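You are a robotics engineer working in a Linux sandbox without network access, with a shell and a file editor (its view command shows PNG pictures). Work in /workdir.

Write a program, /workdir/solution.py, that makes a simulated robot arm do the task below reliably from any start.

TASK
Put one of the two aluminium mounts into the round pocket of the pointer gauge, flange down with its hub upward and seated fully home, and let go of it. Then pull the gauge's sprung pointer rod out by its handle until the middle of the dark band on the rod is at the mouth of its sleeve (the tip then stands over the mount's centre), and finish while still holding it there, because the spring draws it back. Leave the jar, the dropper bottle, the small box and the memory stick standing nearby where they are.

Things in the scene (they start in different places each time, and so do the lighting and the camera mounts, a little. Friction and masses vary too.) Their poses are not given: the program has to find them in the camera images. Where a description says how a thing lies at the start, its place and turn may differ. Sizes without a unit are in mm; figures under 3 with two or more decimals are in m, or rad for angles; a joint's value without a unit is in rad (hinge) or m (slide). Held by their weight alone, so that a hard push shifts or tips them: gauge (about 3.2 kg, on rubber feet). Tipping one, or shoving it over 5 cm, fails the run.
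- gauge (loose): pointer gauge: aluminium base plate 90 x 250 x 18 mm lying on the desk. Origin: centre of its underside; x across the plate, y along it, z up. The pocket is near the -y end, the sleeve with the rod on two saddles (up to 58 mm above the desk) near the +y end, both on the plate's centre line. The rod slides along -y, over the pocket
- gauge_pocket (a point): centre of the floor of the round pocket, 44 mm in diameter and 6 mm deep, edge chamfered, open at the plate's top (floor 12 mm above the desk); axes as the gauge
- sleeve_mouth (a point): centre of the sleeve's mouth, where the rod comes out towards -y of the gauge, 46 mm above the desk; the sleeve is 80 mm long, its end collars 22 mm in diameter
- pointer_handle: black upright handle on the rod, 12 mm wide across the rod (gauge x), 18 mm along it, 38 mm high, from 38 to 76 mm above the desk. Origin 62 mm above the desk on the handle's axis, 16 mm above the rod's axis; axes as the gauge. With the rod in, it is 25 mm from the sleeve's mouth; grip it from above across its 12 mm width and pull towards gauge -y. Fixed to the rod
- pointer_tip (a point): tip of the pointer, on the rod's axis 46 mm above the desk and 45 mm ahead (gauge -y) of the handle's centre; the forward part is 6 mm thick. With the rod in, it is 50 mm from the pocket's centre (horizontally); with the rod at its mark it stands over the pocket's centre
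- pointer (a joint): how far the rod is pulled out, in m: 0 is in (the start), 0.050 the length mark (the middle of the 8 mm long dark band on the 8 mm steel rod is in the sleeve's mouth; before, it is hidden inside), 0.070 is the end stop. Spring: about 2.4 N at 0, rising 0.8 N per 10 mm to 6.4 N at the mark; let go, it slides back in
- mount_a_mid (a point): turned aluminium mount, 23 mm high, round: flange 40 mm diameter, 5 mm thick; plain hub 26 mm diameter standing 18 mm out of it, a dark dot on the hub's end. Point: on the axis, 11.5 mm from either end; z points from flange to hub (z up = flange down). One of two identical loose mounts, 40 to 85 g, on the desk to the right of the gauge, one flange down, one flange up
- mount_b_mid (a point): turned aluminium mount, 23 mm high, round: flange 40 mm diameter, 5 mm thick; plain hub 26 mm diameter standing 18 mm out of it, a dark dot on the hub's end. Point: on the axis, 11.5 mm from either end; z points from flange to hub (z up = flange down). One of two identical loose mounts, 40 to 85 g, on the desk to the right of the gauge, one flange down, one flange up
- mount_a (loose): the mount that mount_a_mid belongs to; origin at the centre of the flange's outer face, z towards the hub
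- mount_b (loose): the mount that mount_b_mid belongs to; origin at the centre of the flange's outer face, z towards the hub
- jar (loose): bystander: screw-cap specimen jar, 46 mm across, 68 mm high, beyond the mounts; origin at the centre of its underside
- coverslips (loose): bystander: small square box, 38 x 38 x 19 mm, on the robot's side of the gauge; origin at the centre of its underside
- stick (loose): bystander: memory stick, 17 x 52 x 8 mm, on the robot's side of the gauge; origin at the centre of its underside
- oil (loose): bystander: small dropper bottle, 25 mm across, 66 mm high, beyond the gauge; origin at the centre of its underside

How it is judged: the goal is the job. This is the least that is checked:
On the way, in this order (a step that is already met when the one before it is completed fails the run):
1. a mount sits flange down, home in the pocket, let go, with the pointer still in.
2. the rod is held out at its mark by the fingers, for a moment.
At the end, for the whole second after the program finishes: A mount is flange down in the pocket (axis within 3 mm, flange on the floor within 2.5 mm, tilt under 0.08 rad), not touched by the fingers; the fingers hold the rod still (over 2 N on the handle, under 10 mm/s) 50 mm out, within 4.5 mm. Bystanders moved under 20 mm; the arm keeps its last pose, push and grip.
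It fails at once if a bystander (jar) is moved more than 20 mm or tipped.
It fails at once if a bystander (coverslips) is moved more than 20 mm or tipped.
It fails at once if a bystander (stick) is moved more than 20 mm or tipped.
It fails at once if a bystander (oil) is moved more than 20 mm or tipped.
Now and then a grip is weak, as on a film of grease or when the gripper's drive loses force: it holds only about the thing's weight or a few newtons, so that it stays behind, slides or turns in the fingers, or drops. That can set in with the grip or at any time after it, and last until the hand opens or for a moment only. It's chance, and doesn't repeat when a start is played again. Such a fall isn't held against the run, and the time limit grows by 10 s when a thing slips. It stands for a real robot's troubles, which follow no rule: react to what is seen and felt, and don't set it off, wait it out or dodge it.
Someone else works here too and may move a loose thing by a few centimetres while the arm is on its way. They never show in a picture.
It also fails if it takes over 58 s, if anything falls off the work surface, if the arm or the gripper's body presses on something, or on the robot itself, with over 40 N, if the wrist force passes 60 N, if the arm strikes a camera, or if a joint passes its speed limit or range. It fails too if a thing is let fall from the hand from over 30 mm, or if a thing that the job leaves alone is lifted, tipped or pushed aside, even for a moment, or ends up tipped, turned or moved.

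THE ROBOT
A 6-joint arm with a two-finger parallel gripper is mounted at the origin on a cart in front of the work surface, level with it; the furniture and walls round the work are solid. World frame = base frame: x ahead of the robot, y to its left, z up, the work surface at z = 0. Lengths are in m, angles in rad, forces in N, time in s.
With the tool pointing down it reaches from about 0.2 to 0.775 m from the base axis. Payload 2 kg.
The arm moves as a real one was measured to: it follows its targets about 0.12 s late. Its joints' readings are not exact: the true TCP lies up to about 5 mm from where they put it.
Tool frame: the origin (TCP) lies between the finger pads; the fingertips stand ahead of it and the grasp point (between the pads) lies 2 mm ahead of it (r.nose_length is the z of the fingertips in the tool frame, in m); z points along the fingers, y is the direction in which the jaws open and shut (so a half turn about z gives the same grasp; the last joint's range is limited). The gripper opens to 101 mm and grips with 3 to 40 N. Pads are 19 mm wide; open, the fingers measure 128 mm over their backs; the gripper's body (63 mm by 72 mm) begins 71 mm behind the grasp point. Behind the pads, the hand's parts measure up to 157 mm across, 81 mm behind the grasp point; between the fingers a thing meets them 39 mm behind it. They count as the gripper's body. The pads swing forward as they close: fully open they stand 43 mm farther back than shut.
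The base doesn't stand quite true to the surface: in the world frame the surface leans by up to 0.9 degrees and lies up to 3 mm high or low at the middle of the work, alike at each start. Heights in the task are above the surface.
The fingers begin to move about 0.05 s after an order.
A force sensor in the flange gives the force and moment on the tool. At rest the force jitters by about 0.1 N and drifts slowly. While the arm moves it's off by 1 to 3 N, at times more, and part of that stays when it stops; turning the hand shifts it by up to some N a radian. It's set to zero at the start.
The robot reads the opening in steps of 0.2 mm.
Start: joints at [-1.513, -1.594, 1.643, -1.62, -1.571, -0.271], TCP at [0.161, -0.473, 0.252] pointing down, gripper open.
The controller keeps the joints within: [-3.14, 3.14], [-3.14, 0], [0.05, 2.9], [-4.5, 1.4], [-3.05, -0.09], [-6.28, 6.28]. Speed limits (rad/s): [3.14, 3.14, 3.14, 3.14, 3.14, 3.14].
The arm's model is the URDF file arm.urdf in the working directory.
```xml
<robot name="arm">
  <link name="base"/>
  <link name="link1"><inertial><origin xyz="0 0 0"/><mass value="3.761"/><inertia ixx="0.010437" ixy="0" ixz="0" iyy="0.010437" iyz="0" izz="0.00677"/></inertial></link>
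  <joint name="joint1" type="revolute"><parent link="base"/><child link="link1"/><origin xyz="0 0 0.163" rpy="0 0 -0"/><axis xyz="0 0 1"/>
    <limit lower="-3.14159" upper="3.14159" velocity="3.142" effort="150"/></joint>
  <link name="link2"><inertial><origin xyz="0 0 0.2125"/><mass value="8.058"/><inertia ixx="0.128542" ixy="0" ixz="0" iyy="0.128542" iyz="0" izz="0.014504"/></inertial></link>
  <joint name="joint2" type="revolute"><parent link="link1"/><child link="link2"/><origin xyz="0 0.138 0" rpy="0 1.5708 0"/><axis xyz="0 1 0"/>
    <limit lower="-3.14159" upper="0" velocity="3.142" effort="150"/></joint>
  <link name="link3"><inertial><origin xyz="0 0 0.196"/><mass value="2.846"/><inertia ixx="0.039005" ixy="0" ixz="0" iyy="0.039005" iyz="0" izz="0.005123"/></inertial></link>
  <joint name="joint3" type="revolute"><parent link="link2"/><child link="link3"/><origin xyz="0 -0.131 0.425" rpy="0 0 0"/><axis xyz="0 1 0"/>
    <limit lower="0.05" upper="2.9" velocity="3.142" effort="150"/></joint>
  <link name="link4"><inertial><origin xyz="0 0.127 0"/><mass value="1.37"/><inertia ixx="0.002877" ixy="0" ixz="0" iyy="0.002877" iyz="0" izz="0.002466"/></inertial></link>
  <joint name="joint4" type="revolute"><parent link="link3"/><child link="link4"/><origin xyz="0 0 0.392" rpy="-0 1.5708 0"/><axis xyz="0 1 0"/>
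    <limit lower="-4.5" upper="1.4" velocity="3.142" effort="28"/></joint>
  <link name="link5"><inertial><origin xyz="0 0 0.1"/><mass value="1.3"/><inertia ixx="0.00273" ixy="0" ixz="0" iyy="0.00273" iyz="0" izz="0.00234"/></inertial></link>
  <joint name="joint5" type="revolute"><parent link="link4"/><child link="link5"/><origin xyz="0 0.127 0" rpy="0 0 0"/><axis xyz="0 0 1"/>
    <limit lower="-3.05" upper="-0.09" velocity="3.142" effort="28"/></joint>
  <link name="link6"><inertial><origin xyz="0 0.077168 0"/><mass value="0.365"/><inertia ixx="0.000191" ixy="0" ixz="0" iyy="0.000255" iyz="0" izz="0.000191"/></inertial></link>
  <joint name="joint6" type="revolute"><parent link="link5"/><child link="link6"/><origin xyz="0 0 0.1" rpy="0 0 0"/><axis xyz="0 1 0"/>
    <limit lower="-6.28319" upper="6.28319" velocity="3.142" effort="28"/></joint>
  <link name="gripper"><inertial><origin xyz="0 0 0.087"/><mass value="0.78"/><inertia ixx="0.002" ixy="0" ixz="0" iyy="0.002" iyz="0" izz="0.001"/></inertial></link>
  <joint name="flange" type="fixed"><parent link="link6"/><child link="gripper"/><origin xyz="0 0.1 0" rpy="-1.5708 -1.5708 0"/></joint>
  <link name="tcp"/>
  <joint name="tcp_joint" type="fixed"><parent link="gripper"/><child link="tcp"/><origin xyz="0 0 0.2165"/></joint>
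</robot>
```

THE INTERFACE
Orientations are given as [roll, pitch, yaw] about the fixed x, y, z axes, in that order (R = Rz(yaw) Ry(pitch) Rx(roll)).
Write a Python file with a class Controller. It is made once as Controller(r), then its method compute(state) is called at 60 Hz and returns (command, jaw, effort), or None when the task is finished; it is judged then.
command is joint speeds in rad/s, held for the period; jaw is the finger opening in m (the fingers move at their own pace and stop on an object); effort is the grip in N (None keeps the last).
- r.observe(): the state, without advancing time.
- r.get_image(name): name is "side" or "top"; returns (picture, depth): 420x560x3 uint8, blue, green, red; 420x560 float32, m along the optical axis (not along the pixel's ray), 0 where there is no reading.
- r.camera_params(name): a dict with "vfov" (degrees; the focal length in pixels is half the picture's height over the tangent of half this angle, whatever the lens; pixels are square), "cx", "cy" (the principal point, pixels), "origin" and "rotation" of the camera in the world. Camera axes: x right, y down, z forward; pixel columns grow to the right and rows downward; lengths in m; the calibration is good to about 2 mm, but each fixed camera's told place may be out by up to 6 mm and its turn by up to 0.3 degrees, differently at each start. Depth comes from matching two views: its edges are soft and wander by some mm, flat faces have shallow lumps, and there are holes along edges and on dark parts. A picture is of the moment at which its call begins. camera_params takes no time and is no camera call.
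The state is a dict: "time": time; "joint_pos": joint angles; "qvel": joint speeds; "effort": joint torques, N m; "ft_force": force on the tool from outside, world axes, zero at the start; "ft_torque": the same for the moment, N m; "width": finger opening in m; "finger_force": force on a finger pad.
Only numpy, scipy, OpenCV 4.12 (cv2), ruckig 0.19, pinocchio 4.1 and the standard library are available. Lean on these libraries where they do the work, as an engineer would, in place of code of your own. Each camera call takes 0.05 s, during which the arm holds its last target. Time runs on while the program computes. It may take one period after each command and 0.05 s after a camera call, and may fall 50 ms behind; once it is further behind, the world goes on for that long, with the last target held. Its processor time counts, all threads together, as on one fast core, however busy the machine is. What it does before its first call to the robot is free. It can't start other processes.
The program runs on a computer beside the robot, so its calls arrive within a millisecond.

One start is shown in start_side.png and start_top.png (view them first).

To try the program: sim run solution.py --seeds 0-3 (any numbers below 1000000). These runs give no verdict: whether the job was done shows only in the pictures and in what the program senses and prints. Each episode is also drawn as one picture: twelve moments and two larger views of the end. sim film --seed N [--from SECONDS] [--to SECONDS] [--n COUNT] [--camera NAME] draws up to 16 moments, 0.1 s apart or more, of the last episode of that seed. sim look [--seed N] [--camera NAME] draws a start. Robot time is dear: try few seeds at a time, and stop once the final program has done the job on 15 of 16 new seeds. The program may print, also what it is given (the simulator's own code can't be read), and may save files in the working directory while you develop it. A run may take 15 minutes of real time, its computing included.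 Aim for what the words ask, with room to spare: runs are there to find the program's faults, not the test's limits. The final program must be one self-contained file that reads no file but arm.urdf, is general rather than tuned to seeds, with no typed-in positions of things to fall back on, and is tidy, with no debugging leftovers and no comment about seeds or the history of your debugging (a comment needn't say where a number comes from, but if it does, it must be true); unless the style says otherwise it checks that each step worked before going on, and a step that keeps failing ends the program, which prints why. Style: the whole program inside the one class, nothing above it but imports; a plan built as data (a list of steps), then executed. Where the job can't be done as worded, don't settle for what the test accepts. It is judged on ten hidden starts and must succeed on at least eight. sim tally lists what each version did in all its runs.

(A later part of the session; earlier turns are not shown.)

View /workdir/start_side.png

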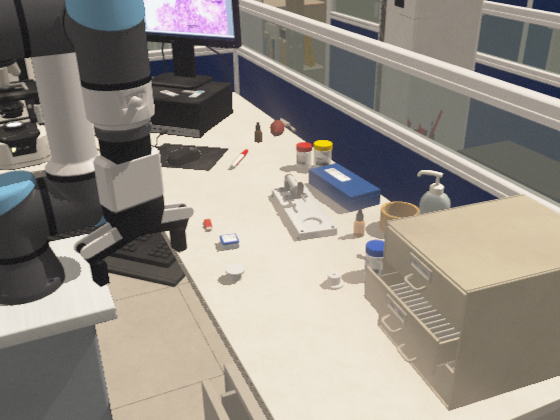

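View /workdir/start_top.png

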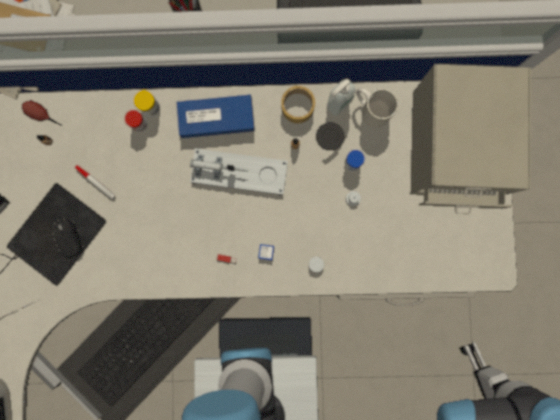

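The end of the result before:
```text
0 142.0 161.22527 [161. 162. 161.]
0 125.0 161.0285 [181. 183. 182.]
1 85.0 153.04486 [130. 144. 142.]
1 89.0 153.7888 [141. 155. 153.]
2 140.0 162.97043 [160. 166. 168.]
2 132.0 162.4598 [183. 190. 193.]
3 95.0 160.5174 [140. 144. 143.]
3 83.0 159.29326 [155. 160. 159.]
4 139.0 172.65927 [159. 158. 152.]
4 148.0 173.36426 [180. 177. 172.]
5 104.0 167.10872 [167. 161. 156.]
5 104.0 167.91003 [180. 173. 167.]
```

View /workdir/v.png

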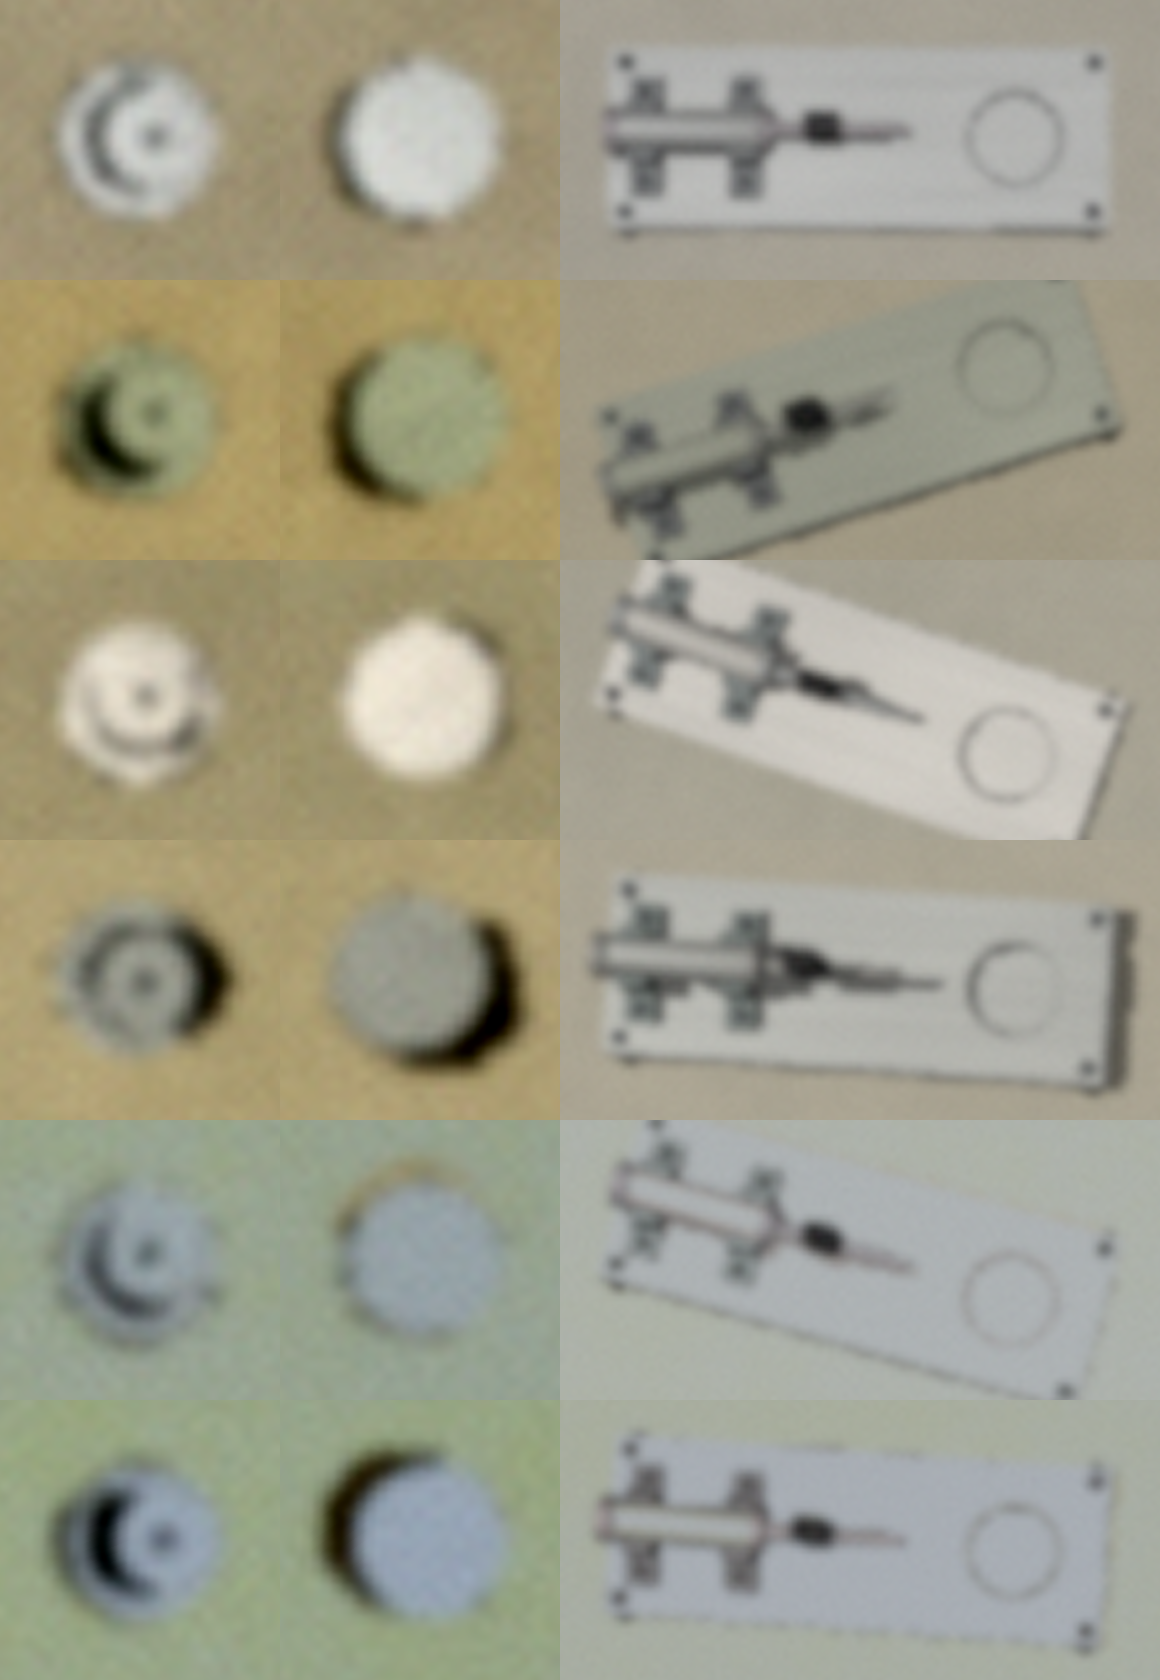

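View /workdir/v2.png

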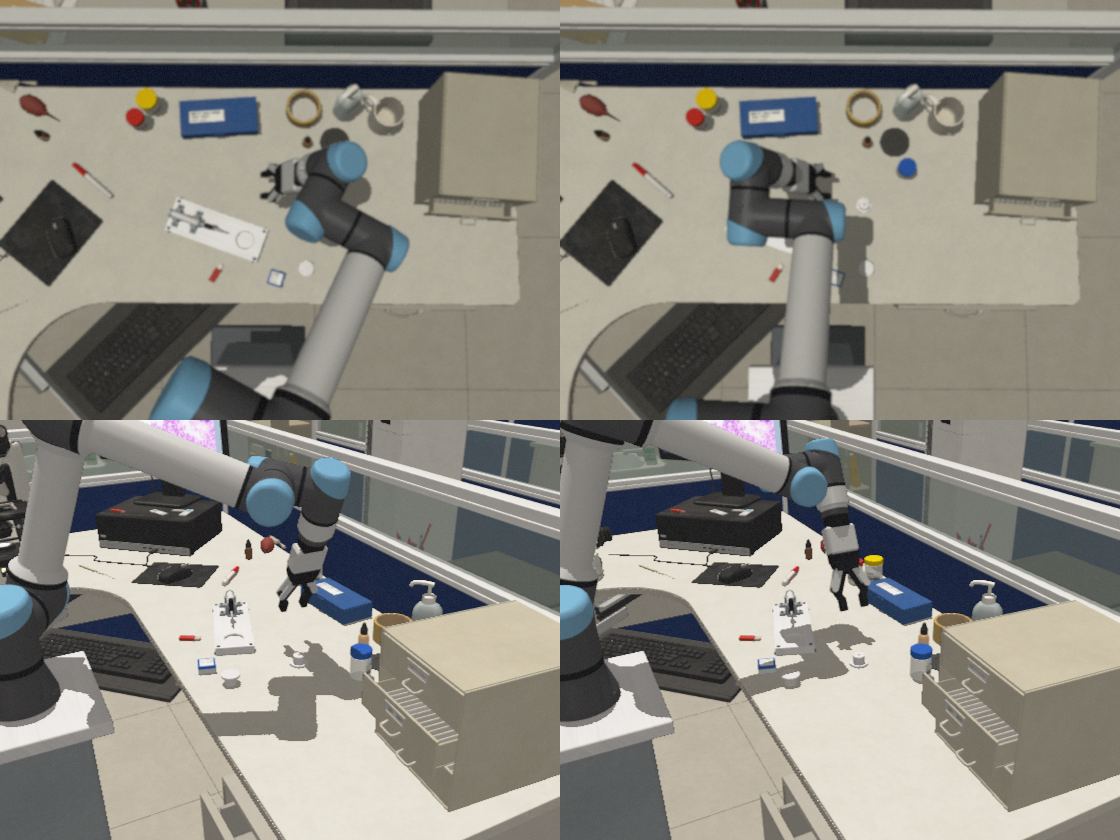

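```bash
cd /workdir; cat > solution.py <<'E'
import cv2
import numpy as np
import pinocchio as pin
import ruckig
from scipy.ndimage import map_coordinates
from scipy.optimize import minimize
from scipy.spatial import cKDTree
from scipy.spatial.transform import Rotation


class Controller:
    """Seats a mount in the pointer gauge, then holds the gauge's rod out at its mark.

    The hand leans about its jaw axis, so that the top camera sees the fingers and the work in one
    picture and the errors of camera and arm cancel. Heights are found by touch.

    Things are kept in desk coordinates: x, y as the top camera tells them, z above the desk.
    A hand pose is [x, y, z, heading, lean] of the TCP in the robot's frame; the fingers point
    down and, by the lean, towards the heading.
    """

    class Failed(Exception):
        """A step did not work."""

    DT = 1 / 60
    UP = np.array([0.0, 0.0, 1.0])

    # Gauge, in its own frame.
    PLATE_HALF = np.array([0.045, 0.125])
    PLATE_TOP = 0.018
    POCKET = np.array([0.0, -0.077, 0.018])
    POCKET_DEPTH = 0.006
    RIM_RADIUS = 0.023
    SCREWS = np.array([[x, y, 0.018] for y in (-0.117, 0.117) for x in (-0.037, 0.037)])
    HANDLE = POCKET + [0.0, 0.095, 0.044]
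    MOUTH = POCKET + [0.0, 0.120, 0.028]
    HANDLE_WIDTH = 0.012
    MARK = 0.050
    BAND_LENGTH = 0.008

    # Mount.
    MOUNT_HEIGHT = 0.023
    HUB_WIDTH = 0.026
    FLANGE_RADIUS = 0.020

    # Hand.
    LEAN = np.radians(30)
    PAD_HALF = 0.0095
    FINGER_THICKNESS = 0.0135
    GRIP = 35.0
    MOUNT_OPENING = 0.058
    HANDLE_OPENING = 0.040
    TRAVEL_HEIGHT = 0.14
    PARK = np.array([0.27, -0.33, 0.20, np.radians(45), LEAN])

    def __init__(self, r):
        self.model = pin.buildModelFromUrdf("arm.urdf")
        self.data = self.model.createData()
        self.tcp = self.model.getFrameId("tcp")
        self.r = r
        # name, action, the step to go back to if it fails, tries
        self.plan = [
            ("survey", self.survey, "survey", 3),
            ("reach mount", self.reach_mount, "survey", 4),
            ("grip mount", self.grip_mount, "survey", 4),
            ("carry mount", self.carry_mount, "survey", 4),
            ("seat mount", self.seat_mount, "survey", 3),
            ("let go", self.let_go, "survey", 3),
            ("view gauge", self.view_gauge, "view gauge", 3),
            ("grip handle", self.grip_handle, "view gauge", 4),
            ("pull rod", self.pull_rod, "view gauge", 4),
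        ]
        self.program = self.execute()
        self.state = self.q = self.pose = None
        self.jaw = 0.1
        self.held = None        # width of what should be between the fingers
        self.plane = None       # the desk in the camera's world: z = plane . (x, y, 1)
        self.shift = None       # from the camera's world to the robot's
        self.relief = None      # desk coordinates of every pixel, as last seen clear of the arm
        self.picture = None     # grey picture of the last look
        self.gauge = None       # x, y, yaw
        self.mount = None       # centre of the mount's underside
        self.dot_in_hand = None  # the hub's dot in the tool frame

    # ------------------------------------------------------------------ plan execution

    def compute(self, state):
        self.state = state
        speeds = next(self.program, None)
        return None if speeds is None else (speeds, self.jaw, self.GRIP)

    def execute(self):
        self.q = np.array(self.state["joint_pos"])
        start = self.forward(self.q)
        heading = np.arctan2(start.rotation[1, 0], start.rotation[0, 0])
        self.pose = np.r_[start.translation, heading, 0.0]
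        names = [step[0] for step in self.plan]
        failures = dict.fromkeys(names, 0)
        index = 0
        while index < len(self.plan):
            name, action, fallback, tries = self.plan[index]
            try:
                yield from action()
                index += 1
            except self.Failed as why:
                failures[name] += 1
                print(f"{self.state['time']:.1f} s: '{name}' failed: {why}")
                if failures[name] >= tries:
                    print(f"Giving up: '{name}' failed {tries} times.")
                    return
                index = names.index(fallback)
        print(f"{self.state['time']:.1f} s: mount seated, rod held at its mark.")

    def require(self, condition, why):
        if not condition:
            raise self.Failed(why)

    # ------------------------------------------------------------------ steps

    def survey(self):
        """Find the gauge and the mount that stands flange down."""
        if self.plane is not None:
            yield from self.free_hand()
            yield from self.travel(self.PARK)
        yield from self.look()
        self.gauge = self.find_gauge()
        self.mount = self.find_mount()

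    def reach_mount(self):
        """Hover behind the mount, with both it and the fingers in view."""
        self.jaw = self.MOUNT_OPENING
        for attempt in range(3):
            heading = self.choose_heading(self.mount, self.MOUNT_OPENING)
            hover = self.backed_off(self.hub_grip(heading), 0.05)
            yield from (self.move(hover) if attempt and heading == self.pose[3] else self.travel(hover))
            yield from self.look()
            self.align_to_fingers()
            expected, self.mount = self.mount, self.find_mount(near=self.mount)
            if np.linalg.norm(self.mount - expected) < 0.008:
                return
        raise self.Failed("the mount keeps moving")

    def grip_mount(self):
        """Straddle the mount, feel for the surface it stands on, and grip its hub."""
        heading = self.pose[3]
        floor = self.PLATE_TOP if self.mount[2] > 0 else 0.0
        straddle = self.hub_grip(heading)
        straddle[2] = self.to_robot(np.r_[self.mount[:2], floor])[2] + self.finger_drop(self.MOUNT_OPENING)
        yield from self.move(self.raised(straddle, 0.012), speed=0.12)
        contact = yield from self.touch(0.026)
        self.shift[2] += contact - straddle[2]
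        yield from self.move(self.hub_grip(heading))
        yield from self.look()
        self.align_to_fingers()
        dot = self.find_dot(self.mount + self.MOUNT_HEIGHT * self.UP, 0.010)
        if dot is not None:
            self.mount[:2] = dot[:2]
        yield from self.move(self.hub_grip(heading))
        yield from self.close_on(self.HUB_WIDTH)
        top = self.to_robot(self.mount + self.MOUNT_HEIGHT * self.UP)
        self.dot_in_hand = self.placement(self.pose).actInv(top)

    def carry_mount(self):
        """Carry the mount, as low as is safe, to just short of the pocket, and sight both."""
        for _ in range(3):
            pocket = self.on_gauge(self.POCKET)
            heading = self.choose_heading(pocket, self.HUB_WIDTH)
            station = pocket - 0.06 * self.along(heading) + 0.02 * self.UP
            yield from self.carry(self.holding(station, heading))
            yield from self.look()
            self.align_to_fingers()
            self.gauge = self.find_gauge(near=self.gauge)
            self.sight_held_mount()
            if np.linalg.norm(self.on_gauge(self.POCKET) - pocket) < 0.015:
                return
        raise self.Failed("the gauge keeps moving")

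    def seat_mount(self):
        """Feel the plate's top with the flange, then lower it a pocket's depth further."""
        heading = self.pose[3]
        astride = self.holding(self.on_gauge(self.POCKET + [0.0, -0.014, 0.0]), heading)
        yield from self.move(self.raised(astride, 0.016))
        yield from self.move(self.raised(astride, 0.007), speed=0.05)
        plate = yield from self.touch(0.020)
        self.shift[2] += plate - astride[2]
        centre = self.holding(self.on_gauge(self.POCKET), heading)
        yield from self.move(self.raised(self.pose, 0.002))
        yield from self.move(self.raised(centre, 0.002))
        yield from self.look()
        if not self.gauge_in_place():
            yield from self.move(self.raised(self.pose, 0.018))
            yield from self.carry_mount()
            raise self.Failed("the gauge has been moved")
        self.align_to_fingers()
        self.sight_held_mount()
        centre = self.holding(self.on_gauge(self.POCKET), heading)
        for offset in [np.zeros(3)] + [0.0028 * self.along(heading + a) for a in np.radians([0, 180, 60, 240, 120, 300])]:
            trial = np.r_[centre[:2] + offset[:2], plate, centre[3:]]
            yield from self.move(self.raised(trial, 0.0015))
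            depth = plate - (yield from self.touch(0.014))
            if depth > 0.7 * self.POCKET_DEPTH:
                return
            yield from self.move(np.r_[self.pose[:2], plate + 0.0015, self.pose[3:]])
        raise self.Failed("the flange does not go down into the pocket")

    def let_go(self):
        """Release the mount, draw back, and see that it is in the pocket."""
        yield from self.release(0.044)
        yield from self.move(self.backed_off(self.pose, 0.10))
        yield from self.look()
        self.gauge = self.find_gauge(near=self.gauge)
        self.require(self.mount_in_pocket(), "the mount is not in the pocket")

    def view_gauge(self):
        """Make sure of the gauge's pose; after a failed try, get the hand out of the way first."""
        if self.jaw > self.HANDLE_OPENING:
            return
        yield from self.free_hand()
        aside = self.on_gauge(self.POCKET + [0.0, -0.06, 0.0])
        yield from self.move(np.r_[self.to_robot(aside)[:2], self.TRAVEL_HEIGHT, self.pose[3:]])
        yield from self.look()
        self.gauge = self.find_gauge()

    def grip_handle(self):
        """Grip the handle across its width, leaning away from the sleeve."""
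        self.jaw = self.HANDLE_OPENING
        yield from self.travel(self.backed_off(self.handle_grip(), 0.04), height=0.125)
        for approach in (0.04, 0.0):
            yield from self.move(self.backed_off(self.handle_grip(), approach), speed=0.1)
            yield from self.look()
            self.require(self.gauge_in_place(), "the gauge has been moved")
            self.align_to_fingers()
        yield from self.move(self.handle_grip())
        yield from self.close_on(self.HANDLE_WIDTH)

    def pull_rod(self):
        """Pull the rod out to its mark and read the band to confirm it."""
        outward = self.to_robot(self.on_gauge([0.0, -1.0, 0.0])) - self.to_robot(self.on_gauge([0.0, 0.0, 0.0]))
        yield from self.move(self.pose + np.r_[self.MARK * outward, 0.0, 0.0], speed=0.05)
        yield from self.look()

    # ------------------------------------------------------------------ hand poses

    @staticmethod
    def along(heading):
        return np.array([np.cos(heading), np.sin(heading), 0.0])

    @staticmethod
    def placement(pose):
        turn = Rotation.from_euler("ZYX", [pose[3], -pose[4], np.pi]).as_matrix()
        return pin.SE3(turn, np.array(pose[:3]))

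    @staticmethod
    def raised(pose, height):
        return pose + [0.0, 0.0, height, 0.0, 0.0]

    def backed_off(self, pose, distance):
        return np.r_[self.placement(pose).act(-distance * self.UP), pose[3:]]

    def fingertip(self, width):
        """Tool z of the fingertips, which swing back on their links as the jaws open."""
        link, splay = 0.055, 0.00325
        return self.r.nose_length + np.sqrt(link**2 - (splay + width / 2)**2) - np.sqrt(link**2 - splay**2)

    def finger_drop(self, width):
        """Height of the TCP above the lowest edge of the leaning fingers."""
        return self.fingertip(width) * np.cos(self.LEAN) + self.PAD_HALF * np.sin(self.LEAN)

    def hub_grip(self, heading, base=None):
        """Pose with the pads on the hub of a mount standing at base, clear of its flange."""
        base = self.to_robot(self.mount if base is None else base)
        height = 0.009 + self.finger_drop(self.HUB_WIDTH)
        return np.r_[base + height * self.UP - 0.004 * self.along(heading), heading, self.LEAN]

    def holding(self, base, heading):
        """Pose that puts the underside of the held mount at base."""
        pose = np.r_[self.to_robot(base + self.MOUNT_HEIGHT * self.UP), heading, self.LEAN]
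        pose[:3] -= self.placement(pose).rotation @ self.dot_in_hand
        return pose

    def handle_grip(self):
        point = self.to_robot(self.on_gauge(self.HANDLE + [0.0, -0.002, 0.004]))
        return np.r_[point, self.gauge[2] + np.pi / 2, self.LEAN]

    # ------------------------------------------------------------------ clearance

    def hand_spheres(self, pose, width):
        """Rows of x, y, z, radius that wrap the fingers and the gripper's body."""
        tip, half = self.fingertip(width), width / 2
        finger = [(half + 0.007, tip - 0.008, 0.011), (half + 0.007, tip - 0.025, 0.012),
                  (half + 0.012, tip - 0.045, 0.018), (half / 2 + 0.02, -0.06, 0.022)]
        local = np.array([[0.0, side * y, z, radius] for y, z, radius in finger for side in (-1, 1)]
                         + [[0.0, 0.0, z, 0.044] for z in (-0.10, -0.135, -0.17, -0.205)])
        frame = self.placement(pose)
        return np.c_[local[:, :3] @ frame.rotation.T + frame.translation, local[:, 3]]

    def arm_spheres(self, q):
        """Spheres for the base and upper arm, for the forearm, and for the wrist."""
        pin.forwardKinematics(self.model, self.data, q)

        def link(joint, start, end, radius):
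            return [[*self.data.oMi[joint].act(p), radius] for p in np.linspace(start, end, 9)]

        return (np.array(link(1, [0, 0, -0.16], [0, 0, 0.02], 0.075) + link(2, [0, 0, 0], [0, 0, 0.425], 0.065)),
                np.array(link(3, [0, 0, 0], [0, 0, 0.392], 0.05) + link(4, [0, -0.02, 0], [0, 0.127, 0], 0.048)),
                np.array(link(5, [0, 0, -0.02], [0, 0, 0.1], 0.048) + link(6, [0, -0.02, 0], [0, 0.1, 0], 0.048)))

    def obstacles(self, above):
        """Tree of the points, in the robot's frame, of what stands higher than above, bar the mount."""
        points = self.relief[::2, ::2].reshape(-1, 3)
        points = points[(points[:, 2] > above) & (np.hypot(*(points - self.mount)[:, :2].T) > 0.032)]
        rod = np.linspace(self.HANDLE + [0.0, -0.045, -0.016], self.MOUTH, 12)
        handle = np.linspace(self.HANDLE, self.HANDLE + 0.014 * self.UP, 3)
        return cKDTree(self.to_robot(np.vstack([points, self.on_gauge(rod), self.on_gauge(handle)])))

    @staticmethod
    def gap(tree, spheres):
        return np.min(tree.query(spheres[:, :3], distance_upper_bound=0.15)[0] - spheres[:, 3])

    def choose_heading(self, base, width):
        """Heading for working at base that leaves most room to things, the arm itself and the view."""
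        tree = self.obstacles(base[2] + 0.012)
        sight = cKDTree(self.to_robot(np.linspace(base, self.eye, 70)))
        to_eye = (self.eye - base) / (self.eye - base)[2]

        def merit(heading):
            pose = self.hub_grip(heading, base)
            upper, fore, wrist = self.arm_spheres(self.inverse(pose, self.q, 15))
            hand = self.hand_spheres(pose, width)
            distal = np.vstack([wrist, hand])
            own = np.linalg.norm(distal[:, None, :3] - upper[:, :3], axis=2) - distal[:, 3:] - upper[:, 3]
            arm = np.vstack([fore, wrist])
            room = min(self.gap(tree, hand), 0.4 * self.gap(tree, arm), 0.4 * own.min(), 0.5 * self.gap(sight, arm))
            # The fingers hide least of the hub when they point straight away from the camera.
            skew = abs(to_eye @ self.along(heading + np.pi / 2)) - to_eye @ self.along(heading)
            return min(room, 0.025) - 0.01 * skew - 0.001 * abs(heading - np.radians(45))

        return max(np.radians(np.arange(-30, 121, 15)), key=merit)

    # ------------------------------------------------------------------ motion

    def forward(self, q):
        pin.framesForwardKinematics(self.model, self.data, q)
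        return self.data.oMf[self.tcp].copy()

    def inverse(self, pose, q, rounds=3):
        goal = self.placement(pose)
        for _ in range(rounds):
            error = pin.log6(self.forward(q).actInv(goal)).vector
            step = np.linalg.solve(pin.computeFrameJacobian(self.model, self.data, q, self.tcp), error)
            q = q + step / max(1.0, np.abs(step).max() / 0.4)
        return q

    def drive(self, pose):
        """Joint speeds that bring the arm's target to pose in one period."""
        q = self.inverse(pose, self.q)
        speeds = (q - self.q) / self.DT
        self.q, self.pose = q, np.array(pose)
        return speeds

    def wait(self, seconds):
        for _ in range(round(seconds / self.DT)):
            yield np.zeros(6)

    def check_grip(self):
        if self.held is not None:
            self.require(abs(self.state["width"] - self.held) < 0.004, "it slipped out of the fingers")

    def move(self, goal, speed=0.4):
        """Move in a straight line; brake and fail on a bump or on losing what is held."""
        motion = ruckig.InputParameter(5)
        motion.current_position, motion.target_position = list(self.pose), list(goal)
        motion.max_velocity = [speed] * 3 + [1.6, 1.0]
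        motion.max_acceleration = [1.0] * 3 + [4.0, 3.0]
        motion.max_jerk = [10.0] * 3 + [30.0] * 2
        motion.synchronization = ruckig.Synchronization.Phase
        generator, output = ruckig.Ruckig(5, self.DT), ruckig.OutputParameter(5)
        calm = self.state["ft_force"]
        trouble, result = None, ruckig.Result.Working
        while result == ruckig.Result.Working:
            result = generator.update(motion, output)
            output.pass_to_input(motion)
            yield self.drive(output.new_position)
            if trouble is None:
                try:
                    self.check_grip()
                    self.require(np.linalg.norm(self.state["ft_force"] - calm) < 30.0, "the hand ran into something")
                except self.Failed as why:
                    trouble = why
                    motion.control_interface = ruckig.ControlInterface.Velocity
                    motion.max_acceleration, motion.max_jerk = [3.0] * 3 + [8.0] * 2, [60.0] * 5
        if trouble:
            raise trouble

    def travel(self, goal, height=TRAVEL_HEIGHT):
        """Go to goal over the top of everything on the desk."""
        if self.pose[2] < height:
            yield from self.move(np.r_[self.pose[:2], height, self.pose[3:]])
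        yield from self.move(np.r_[goal[:2], max(height, goal[2]), goal[3:]])
        yield from self.move(goal)

    def carry(self, goal):
        """Take the held mount to goal at the lowest height that clears everything on the way."""
        tree = self.obstacles(self.PLATE_TOP + 0.008 if self.mount[2] > 0 else 0.012)
        flange = np.array([0.014 * self.along(a) for a in np.radians(range(0, 360, 45))]) - 0.017 * self.UP

        def room(pose):
            top = self.placement(pose).act(self.dot_in_hand)
            return self.gap(tree, np.vstack([self.hand_spheres(pose, self.HUB_WIDTH), np.c_[top + flange, [0.006] * 8]]))

        for lift in (0.0, 0.015, 0.035, 0.06):
            height = max(goal[2], self.pose[2]) + lift
            start, end = (np.r_[pose[:2], height, pose[3:]] for pose in (self.pose, goal))
            if min(room(pose) for pose in np.linspace(start, end, 25)) > 0.009:
                break
        yield from self.move(start, speed=0.15)
        yield from self.move(end, speed=0.25)
        yield from self.move(goal, speed=0.15)

    def touch(self, reach, speed=0.006):
        """Creep down until the force rises, rest there, and return the TCP's height at contact."""
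        yield from self.wait(0.15)
        forces = []
        for _ in range(round(reach / speed / self.DT)):
            forces.append(self.state["ft_force"][2])
            if forces[-1] - np.median(forces[-30:]) > 4.0:
                contact = self.forward(self.state["joint_pos"]).translation[2]
                yield self.drive(np.r_[self.pose[:2], contact, self.pose[3:]])
                return contact
            self.check_grip()
            yield self.drive(self.raised(self.pose, -speed * self.DT))
        raise self.Failed("felt nothing below the hand")

    def close_on(self, width):
        """Close the jaws, giving way sideways so as not to drag what they meet."""
        yield from self.wait(0.15)
        self.jaw = 0.0
        calm = self.state["ft_force"]
        across = self.along(self.pose[3] + np.pi / 2)
        widths = []
        while len(widths) < 20 or (np.ptp(widths[-15:]) > 0.0003 and len(widths) < 120):
            widths.append(self.state["width"])
            push = (self.state["ft_force"] - calm) @ across
            speed = 0.0003 * (push - np.clip(push, -2.0, 2.0))
            yield self.drive(self.pose + np.r_[speed * self.DT * across, 0.0, 0.0])
        self.require(abs(widths[-1] - width) < 0.003, f"the fingers closed to {1000 * widths[-1]:.0f} mm")
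        self.held = width

    def release(self, opening):
        self.held, self.jaw = None, opening
        for _ in range(90):
            if self.state["width"] > opening - 0.002:
                return
            yield np.zeros(6)
        raise self.Failed("the fingers do not open")

    def free_hand(self):
        """Set down or ease back whatever is still held, open, and lift the fingers clear."""
        held, self.held = self.held, None
        if held is not None and abs(self.state["width"] - held) < 0.004:
            if held == self.HUB_WIDTH:
                yield from self.touch(0.12, speed=0.009)
            else:
                yield from self.move(self.handle_grip(), speed=0.06)
        yield from self.release(max(self.HANDLE_OPENING, self.state["width"], self.jaw))
        yield from self.move(self.raised(self.pose, 0.04))

    # ------------------------------------------------------------------ camera geometry

    def look(self, frames=3):
        """Let the arm settle and take in the top camera's view."""
        yield from self.wait(0.25)
        shots = [self.r.get_image("top") for _ in range(frames)]
        self.take_in(shots, self.r.camera_params("top"))
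        yield np.zeros(6)
        self.check_grip()

    def take_in(self, shots, camera):
        self.colour = np.mean([shot[0] for shot in shots], axis=0, dtype=np.float32)
        self.picture = self.colour.mean(axis=2)
        rows, columns = self.picture.shape
        self.focal = rows / 2 / np.tan(np.radians(camera["vfov"]) / 2)
        self.centre = np.array([camera["cx"], camera["cy"]])
        self.eye = np.array(camera["origin"])
        self.axes = Rotation.from_euler("xyz", camera["rotation"]).as_matrix()

        depths = np.array([shot[1] for shot in shots])
        count = cv2.blur((depths > 0).sum(axis=0, dtype=np.float32), (3, 3))
        depth = cv2.blur(depths.sum(axis=0), (3, 3)) / np.where(count > 0.01, count, np.nan)
        pixels = np.dstack(np.meshgrid(np.arange(columns), np.arange(rows)))
        points = np.dstack([(pixels - self.centre) / self.focal * depth[..., None], depth]) @ self.axes.T + self.eye
        if self.plane is None:
            self.fit_desk(points[::3, ::3].reshape(-1, 3))
            self.relief = np.full_like(points, np.nan)
        points[..., 2] -= self.desk_level(points)

        hidden = np.zeros((rows, columns), np.uint8)
        spheres = np.vstack([*self.arm_spheres(self.q), self.hand_spheres(self.pose, self.state["width"])])
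        for pixel, (*_, z, radius) in zip(self.project(self.to_desk(spheres[:, :3])), spheres):
            size = (1.3 * radius + 0.012) * self.focal / (self.eye[2] - z)
            cv2.circle(hidden, (round(pixel[0]), round(pixel[1])), round(size), 1, -1)
        if self.held == self.HUB_WIDTH:
            pixel = self.project(self.to_desk(self.pose[:3]))
            cv2.circle(hidden, (round(pixel[0]), round(pixel[1])), round(0.045 * self.focal / self.eye[2]), 1, -1)
        self.relief[hidden == 0] = points[hidden == 0]

    def fit_desk(self, points):
        points = points[self.in_reach(points) & (np.abs(points[:, 2]) < 0.03)]
        basis = np.c_[points[:, :2], np.ones(len(points))]
        self.plane = np.array([0.0, 0.0, np.median(points[:, 2])])
        for band in (0.012, 0.008, 0.006, 0.006):
            flat = np.abs(points[:, 2] - basis @ self.plane) < band
            self.plane = np.linalg.lstsq(basis[flat], points[flat, 2], rcond=None)[0]
        self.shift = -np.mean(points[flat, 2]) * self.UP

    @staticmethod
    def in_reach(points):
        return (points[..., 0] > 0.25) & (np.hypot(points[..., 0], points[..., 1]) < 0.775)

    def desk_level(self, points):
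        return points[..., :2] @ self.plane[:2] + self.plane[2]

    def to_robot(self, points):
        return points + self.desk_level(points)[..., None] * self.UP + self.shift

    def to_desk(self, points):
        return points - self.shift - self.desk_level(points - self.shift)[..., None] * self.UP

    def on_gauge(self, points, gauge=None):
        x, y, yaw = self.gauge if gauge is None else gauge
        cos, sin = np.cos(yaw), np.sin(yaw)
        return np.asarray(points) @ np.array([[cos, sin, 0.0], [-sin, cos, 0.0], [0.0, 0.0, 1.0]]) + [x, y, 0.0]

    def project(self, points):
        local = (points + self.desk_level(points)[..., None] * self.UP - self.eye) @ self.axes
        return self.focal * local[..., :2] / local[..., 2:] + self.centre

    @staticmethod
    def grid(centre, half, step):
        """Level square of points round centre; x runs along rows' index, y along columns'."""
        ticks = step * np.arange(-round(half / step), round(half / step) + 1)
        return np.dstack(np.meshgrid(ticks, ticks, [0.0], indexing="ij")) + centre

    def sample(self, image, points):
        return cv2.remap(image, self.project(points).astype(np.float32), None, cv2.INTER_CUBIC,
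                         borderMode=cv2.BORDER_REPLICATE)

    def heights(self, points):
        return self.sample(np.nan_to_num(self.relief[..., 2], nan=-1.0).astype(np.float32), points)

    # ------------------------------------------------------------------ recognition

    @staticmethod
    def ring(radius, step):
        """Structuring element: a circle of that radius in a picture with pixels of size step."""
        size = round(radius / step) + 1
        return (np.abs(np.hypot(*np.mgrid[-size:size + 1, -size:size + 1]) - radius / step) < 0.6).astype(np.uint8)

    def ring_mean(self, image, radius, step):
        kernel = self.ring(radius, step).astype(np.float32)
        return cv2.filter2D(image, -1, kernel / kernel.sum())

    def shade(self, points):
        """Log brightness, in which contrast is the same in light and in shadow."""
        return np.log(np.maximum(self.sample(self.picture, points), 5.0))

    def gauge_marks(self, points, step):
        """Evidence, up to 1, that each point is the centre of a corner screw, and of the pocket."""
        shade = self.shade(points)
        screw = cv2.erode(shade, self.ring(0.007, step)) + self.ring_mean(shade, 0.007, step) - 2 * shade
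        line = cv2.morphologyEx(shade, cv2.MORPH_BLACKHAT, cv2.getStructuringElement(
            cv2.MORPH_ELLIPSE, (2 * round(0.005 / step) + 1,) * 2))
        line = np.tanh(line / 0.08)
        rim = self.ring_mean(line, self.RIM_RADIUS, step) - self.ring_mean(line, self.RIM_RADIUS + 0.007, step)
        return np.tanh(np.maximum(screw, 0.0) / 0.4), rim

    def find_gauge(self, near=None):
        """Pose of the gauge from its plate's relief, its four corner screws and the pocket's rim."""
        step = 0.002
        middle, half = ([0.5, 0.0], 0.45) if near is None else (near[:2], 0.23)
        points = self.grid(np.r_[middle, self.PLATE_TOP], half, step)
        screw, rim = (cv2.dilate(m, np.ones((3, 3))) for m in self.gauge_marks(points, step))
        plate = cv2.blur((np.abs(self.heights(points) - self.PLATE_TOP) < 0.010).astype(np.float32), (9, 9))
        flat = np.array([[x, y, 0.0] for x in (-0.033, 0.033) for y in (-0.1, -0.05, 0.0)])
        marks = [(screw, p) for p in self.SCREWS] + [(2 * rim, self.POCKET)] + [(plate / 4, p) for p in flat]
        edge = round(0.13 / step)
        size = len(points) - 2 * edge
        best = (-np.inf, None)
        for yaw in np.radians(np.arange(-60, 61, 1.5)):
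            score = np.zeros((size, size), np.float32)
            for evidence, point in marks:
                i, j = edge + np.rint(self.on_gauge(point, (0.0, 0.0, yaw))[:2] / step).astype(int)
                score += evidence[i:i + size, j:j + size]
            i, j = np.unravel_index(score.argmax(), score.shape)
            if score[i, j] > best[0]:
                best = (score[i, j], np.r_[points[i + edge, j + edge, :2], yaw])
        self.require(best[0] > 3.6, "cannot see the gauge")
        return self.refine_gauge(best[1])

    def refine_gauge(self, gauge):
        step, half = 0.001, 0.16
        points = self.grid(np.r_[gauge[:2], self.PLATE_TOP], half, step)
        screw, rim = (cv2.GaussianBlur(m, (0, 0), 1.2) for m in self.gauge_marks(points, step))
        scale = np.array([step, step, 0.01])

        def misfit(change):
            cells = (self.on_gauge(np.vstack([self.SCREWS, self.POCKET]), gauge + change * scale) - points[0, 0]) / step
            return -(map_coordinates(screw, cells[:4, :2].T, order=1).sum()
                     + 2 * map_coordinates(rim, cells[4:, :2].T, order=1).sum())

        fit = minimize(misfit, np.zeros(3), method="Nelder-Mead",
                       options={"initial_simplex": np.vstack([np.zeros(3), 1.5 * np.eye(3)]), "xatol": 0.05})
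        return gauge + fit.x * scale

    def gauge_in_place(self):
        """Whether a screw at the sleeve's end, which the hand leaves in view, is where it was."""
        step = 0.001
        seen = [self.gauge_marks(self.grid(p, 0.012, step), step)[0][10:15, 10:15].max()
                for p in self.on_gauge(self.SCREWS[2:])]
        return max(seen) > 0.5

    def dot_contrast(self, points, step):
        """How much darker each point is than the even surround that the hub's dot has."""
        shade = cv2.GaussianBlur(self.shade(points), (0, 0), 0.001 / step)
        ring = self.ring(0.006, step)
        darkest, brightest = cv2.erode(shade, ring), cv2.dilate(shade, ring)
        return darkest - shade, brightest - darkest

    def find_dot(self, expected, radius):
        """The hub's dot within radius of the expected point, at its height; None if not seen."""
        step = 0.0005
        points = self.grid(expected, radius + 0.008, step)
        contrast, _ = self.dot_contrast(points, step)
        contrast[np.linalg.norm(points - expected, axis=2) > radius] = 0.0
        if contrast.max() < 0.025:
            return None
        peak = points[np.unravel_index(contrast.argmax(), contrast.shape)]
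        weight = np.maximum(contrast - 0.5 * contrast.max(), 0.0) * (np.linalg.norm(points - peak, axis=2) < 0.003)
        return np.average(points.reshape(-1, 3), axis=0, weights=weight.ravel())

    def find_mount(self, near=None):
        """Base of the mount that stands flange down: a small grey bump with a dot on its top."""
        step = 0.0015
        middle, half = ([0.5, 0.0], 0.5) if near is None else (near[:2], 0.11)
        points = self.grid(np.r_[middle, self.MOUNT_HEIGHT], half, step)
        contrast, uneven = self.dot_contrast(points, step)
        height = cv2.blur(self.heights(points), (7, 7))
        colour = self.sample(self.colour, points)
        tint = (colour.max(axis=2) - colour.min(axis=2)) / (colour.max(axis=2) + 1.0)
        blue = cv2.dilate(((colour[..., 0] > 1.2 * colour[..., 2])).astype(np.uint8), np.ones((27, 27)))
        local = self.on_gauge(points - [*self.gauge[:2], 0.0], (0.0, 0.0, -self.gauge[2]))
        on_plate = (np.abs(local[..., :2]) < self.PLATE_HALF + 0.002).all(axis=2)
        rise = height - self.PLATE_TOP * on_plate
        surround = np.where(on_plate, 0.0, rise - self.ring_mean(np.clip(height, -0.005, 0.02), 0.035, step))
        score = contrast - 0.3 * uneven
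        score[~self.in_reach(points) | (blue > 0) | (tint > 0.3) | (contrast > 0.2) | (rise < 0.008) | (rise > 0.033)
              | np.where(on_plate, local[..., 1] > -0.035, surround < 0.007)] = 0.0
        cell = np.unravel_index(score.argmax(), score.shape)
        self.require(score[cell] > 0.025, "cannot see a mount that stands flange down")
        top = points[cell]
        if on_plate[cell]:
            sunk = np.linalg.norm((local[cell] - self.POCKET)[:2]) < 0.009
            top = top + (self.eye - top) / (self.eye - top)[2] * (self.PLATE_TOP - 0.004 * sunk)
        dot = self.find_dot(top, 0.004)
        return (top if dot is None else dot) - self.MOUNT_HEIGHT * self.UP

    def sight_held_mount(self):
        """Correct where the mount is in the hand from where its dot is seen."""
        frame = self.placement(self.pose)
        dot = self.find_dot(self.to_desk(frame.act(self.dot_in_hand)), 0.007)
        if dot is not None:
            self.dot_in_hand = frame.actInv(self.to_robot(dot))

    def mount_in_pocket(self):
        top = self.on_gauge(self.POCKET) + (self.MOUNT_HEIGHT - self.POCKET_DEPTH) * self.UP
        dot = self.find_dot(top, 0.008)
        return dot is not None and np.linalg.norm(dot - top) < 0.003

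    def align_to_fingers(self):
        """Correct the camera-to-robot shift by matching the outline of the black fingertips."""
        step, search, half = 0.0005, 0.022, 0.056
        frame, width = self.placement(self.pose), self.state["width"]
        tip = self.fingertip(width)
        middle = self.to_desk(frame.act(tip * self.UP))

        def outline(length, spread):
            mask = np.zeros((2 * round(half / step) + 1,) * 2, np.uint8)
            for side in (-1, 1):
                corners = self.to_desk(np.array([
                    frame.act(np.array([x, side * y, z])) for x in (-self.PAD_HALF, self.PAD_HALF)
                    for y in (width / 2 - spread, width / 2 + self.FINGER_THICKNESS + spread) for z in (tip + 2 * spread, tip - length)]))
                rays = corners - self.eye
                cells = (corners + rays * (middle[2] - corners[:, 2:]) / rays[:, 2:] - middle + half) / step
                cv2.fillConvexPoly(mask, cv2.convexHull(np.rint(16 * cells[:, 1::-1]).astype(np.int32)), 1, shift=4)
            return mask.astype(np.float32)

        ahead = (self.grid(np.zeros(3), half, step) @ self.along(self.pose[3])) > -0.006
        inside = outline(0.03, 0.0) * ahead
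        outside = outline(0.03, 0.004) * ahead - inside
        darkness = np.clip((110.0 - self.sample(self.picture, self.grid(middle, half + search, step))) / 80.0, 0.0, 1.0)
        score = cv2.matchTemplate(darkness, inside / inside.sum() - outside / outside.sum(), cv2.TM_CCORR)
        self.require(score.max() > 0.3, "cannot see the fingers")
        self.shift[:2] -= step * np.array(np.unravel_index(score.argmax(), score.shape)) - search
E
cat > off.py <<'E'
import pickle, time, sys, numpy as np, cv2
from solution import Controller
class R: nose_length=.017
def fresh(i):
    d=pickle.load(open(f'data/cap{i}.pkl','rb')); c=Controller(R()); c.state=d['state']; c.q=d['state']['joint_pos']; c.pose=np.r_[.161,-.473,.252,-1.242,0]
    c.take_in(d['top'][:3],d['top_p']); return c,d
def trace(fn,*a,**k):
    loc={}
    def prof(f,e,arg):
        if e=='return' and f.f_code is fn.__code__: loc.update(f.f_locals)
    sys.setprofile(prof)
    try: r=fn(*a,**k)
    except Controller.Failed as e: r=e
    sys.setprofile(None); return r,loc
if __name__=='__main__':
  for i in range(6):
    c,d=fresh(i); t=time.process_time(); c.take_in(d['top'][:3],d['top_p']); t0=time.process_time()
    c.gauge,l=trace(c.find_gauge); t1=time.process_time(); c.mount,m=trace(c.find_mount); t2=time.process_time()
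    s=m['score'].copy(); top=s.max(); cv2.circle(s,tuple(int(x) for x in m['cell'][::-1]),6,0,-1)
    print(i,c.gauge.round(4),round(l['best'][0],2),c.mount.round(4),top.round(3),s.max().round(3),'rise',m['rise'][m['cell']].round(3),m['surround'][m['cell']].round(3),np.round([t0-t,t1-t0,t2-t1],2))
    out=[]
    for k,p in enumerate(np.vstack([c.SCREWS,c.POCKET])):
        g=c.grid(c.on_gauge(p),.045,.0005); e=cv2.GaussianBlur(c.gauge_marks(g,.0005)[k==4],(0,0),2.4); w=e[80:101,80:101]; ij=np.unravel_index(w.argmax(),w.shape)
        out.append((*(c.on_gauge((np.r_[ij,10]-10)*.5,(0,0,-c.gauge[2]))[:2].round(1).tolist()),round(float(w.max()),2)))
    print('   ',out, np.degrees([c.choose_heading(c.mount,.058),c.choose_heading(c.on_gauge(c.POCKET),.026)]))
  c,d=fresh(2)
  for n,p in pickle.load(open('data/exp1r.pkl','rb')).items():
    c.pose=p['p']; c.state={'width':p['w']}; c.shift[:]=[0,0,-.004]; c.take_in(p['top'],p['top_p']); r,l=trace(c.align_to_fingers); print(n,c.shift.round(4),l['score'].max().round(2))
E
python3 off.py
```

```text
0 [ 0.6075 -0.0538 -0.0042] 6.4 [ 0.4526 -0.322   0.    ] 0.081 0.037 rise 0.022 0.021 [0.1  0.47 0.66]
    [(0.5, 0.5, 0.79), (0.5, 0.0, 0.84), (-0.5, -0.0, 0.72), (0.0, 0.0, 0.87), (-0.5, -0.5, 0.73)] [ 90. 120.]
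1 [0.6163 0.1859 0.3133] 5.99 [ 0.5703 -0.3196 -0.    ] 0.068 0.064 rise 0.017 0.018 [0.1  0.53 0.67]
    [(0.6, 0.3, 0.65), (0.5, -0.2, 0.8), (0.2, 0.5, 0.69), (0.0, 0.0, 0.75), (-0.3, -1.0, 0.58)] [15. 90.]
2 [ 0.5015  0.0924 -0.3429] 6.26 [ 0.5665 -0.1328  0.    ] 0.068 0.05 rise 0.022 0.023 [0.1 0.5 0.6]
    [(-0.2, 0.5, 0.79), (0.1, 1.1, 0.68), (0.0, 0.0, 0.78), (-0.8, -0.8, 0.85), (-0.1, -1.1, 0.68)] [120.  45.]
3 [ 0.6085  0.1954 -0.0647] 5.79 [ 0.3586 -0.2708  0.    ] 0.067 0.017 rise 0.018 0.019 [0.08 0.5  0.57]
    [(-0.0, 0.5, 0.61), (-0.0, 0.5, 0.62), (0.5, 0.0, 0.75), (-0.5, -0.0, 0.79), (-0.4, -1.5, 0.61)] [75.  0.]
4 [ 0.5625  0.0138 -0.2777] 5.7 [ 0.5657 -0.2409 -0.    ] 0.063 0.038 rise 0.017 0.018 [0.09 0.49 0.6 ]
    [(0.1, -0.5, 0.67), (0.3, 0.6, 0.81), (-0.1, 0.5, 0.73), (-0.6, 0.3, 0.76), (-0.7, -1.2, 0.49)] [45. 45.]
5 [ 0.4895  0.1034 -0.0718] 5.96 [ 0.446  -0.4052 -0.    ] 0.088 0.023 rise 0.023 0.023 [0.07 0.49 0.53]
    [(0.0, 0.0, 0.71), (0.5, 0.0, 0.74), (-0.5, 0.5, 0.8), (-0.0, 0.5, 0.78), (-0.4, -1.0, 0.63)] [90. 90.]
v [-0.003 -0.018 -0.004] 0.46
c25 [ 0.001  -0.0025 -0.004 ] 0.76
c35 [ 0.001  -0.0025 -0.004 ] 0.77
hover [ 0.002 -0.004 -0.004] 0.68
around [ 0.002 -0.004 -0.004] 0.69
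grip [ 0.001 -0.004 -0.004] 0.75
lift [ 0.001 -0.004 -0.004] 0.74
beside [ 0.0015 -0.0025 -0.004 ] 0.75
over [ 0.0015 -0.001  -0.004 ] 0.75
down [ 0.001  -0.0015 -0.004 ] 0.74
open [ 0.0025 -0.0015 -0.004 ] 0.65
ha [-0.0025  0.002  -0.004 ] 0.64
hb [-0.0015  0.     -0.004 ] 0.44
```

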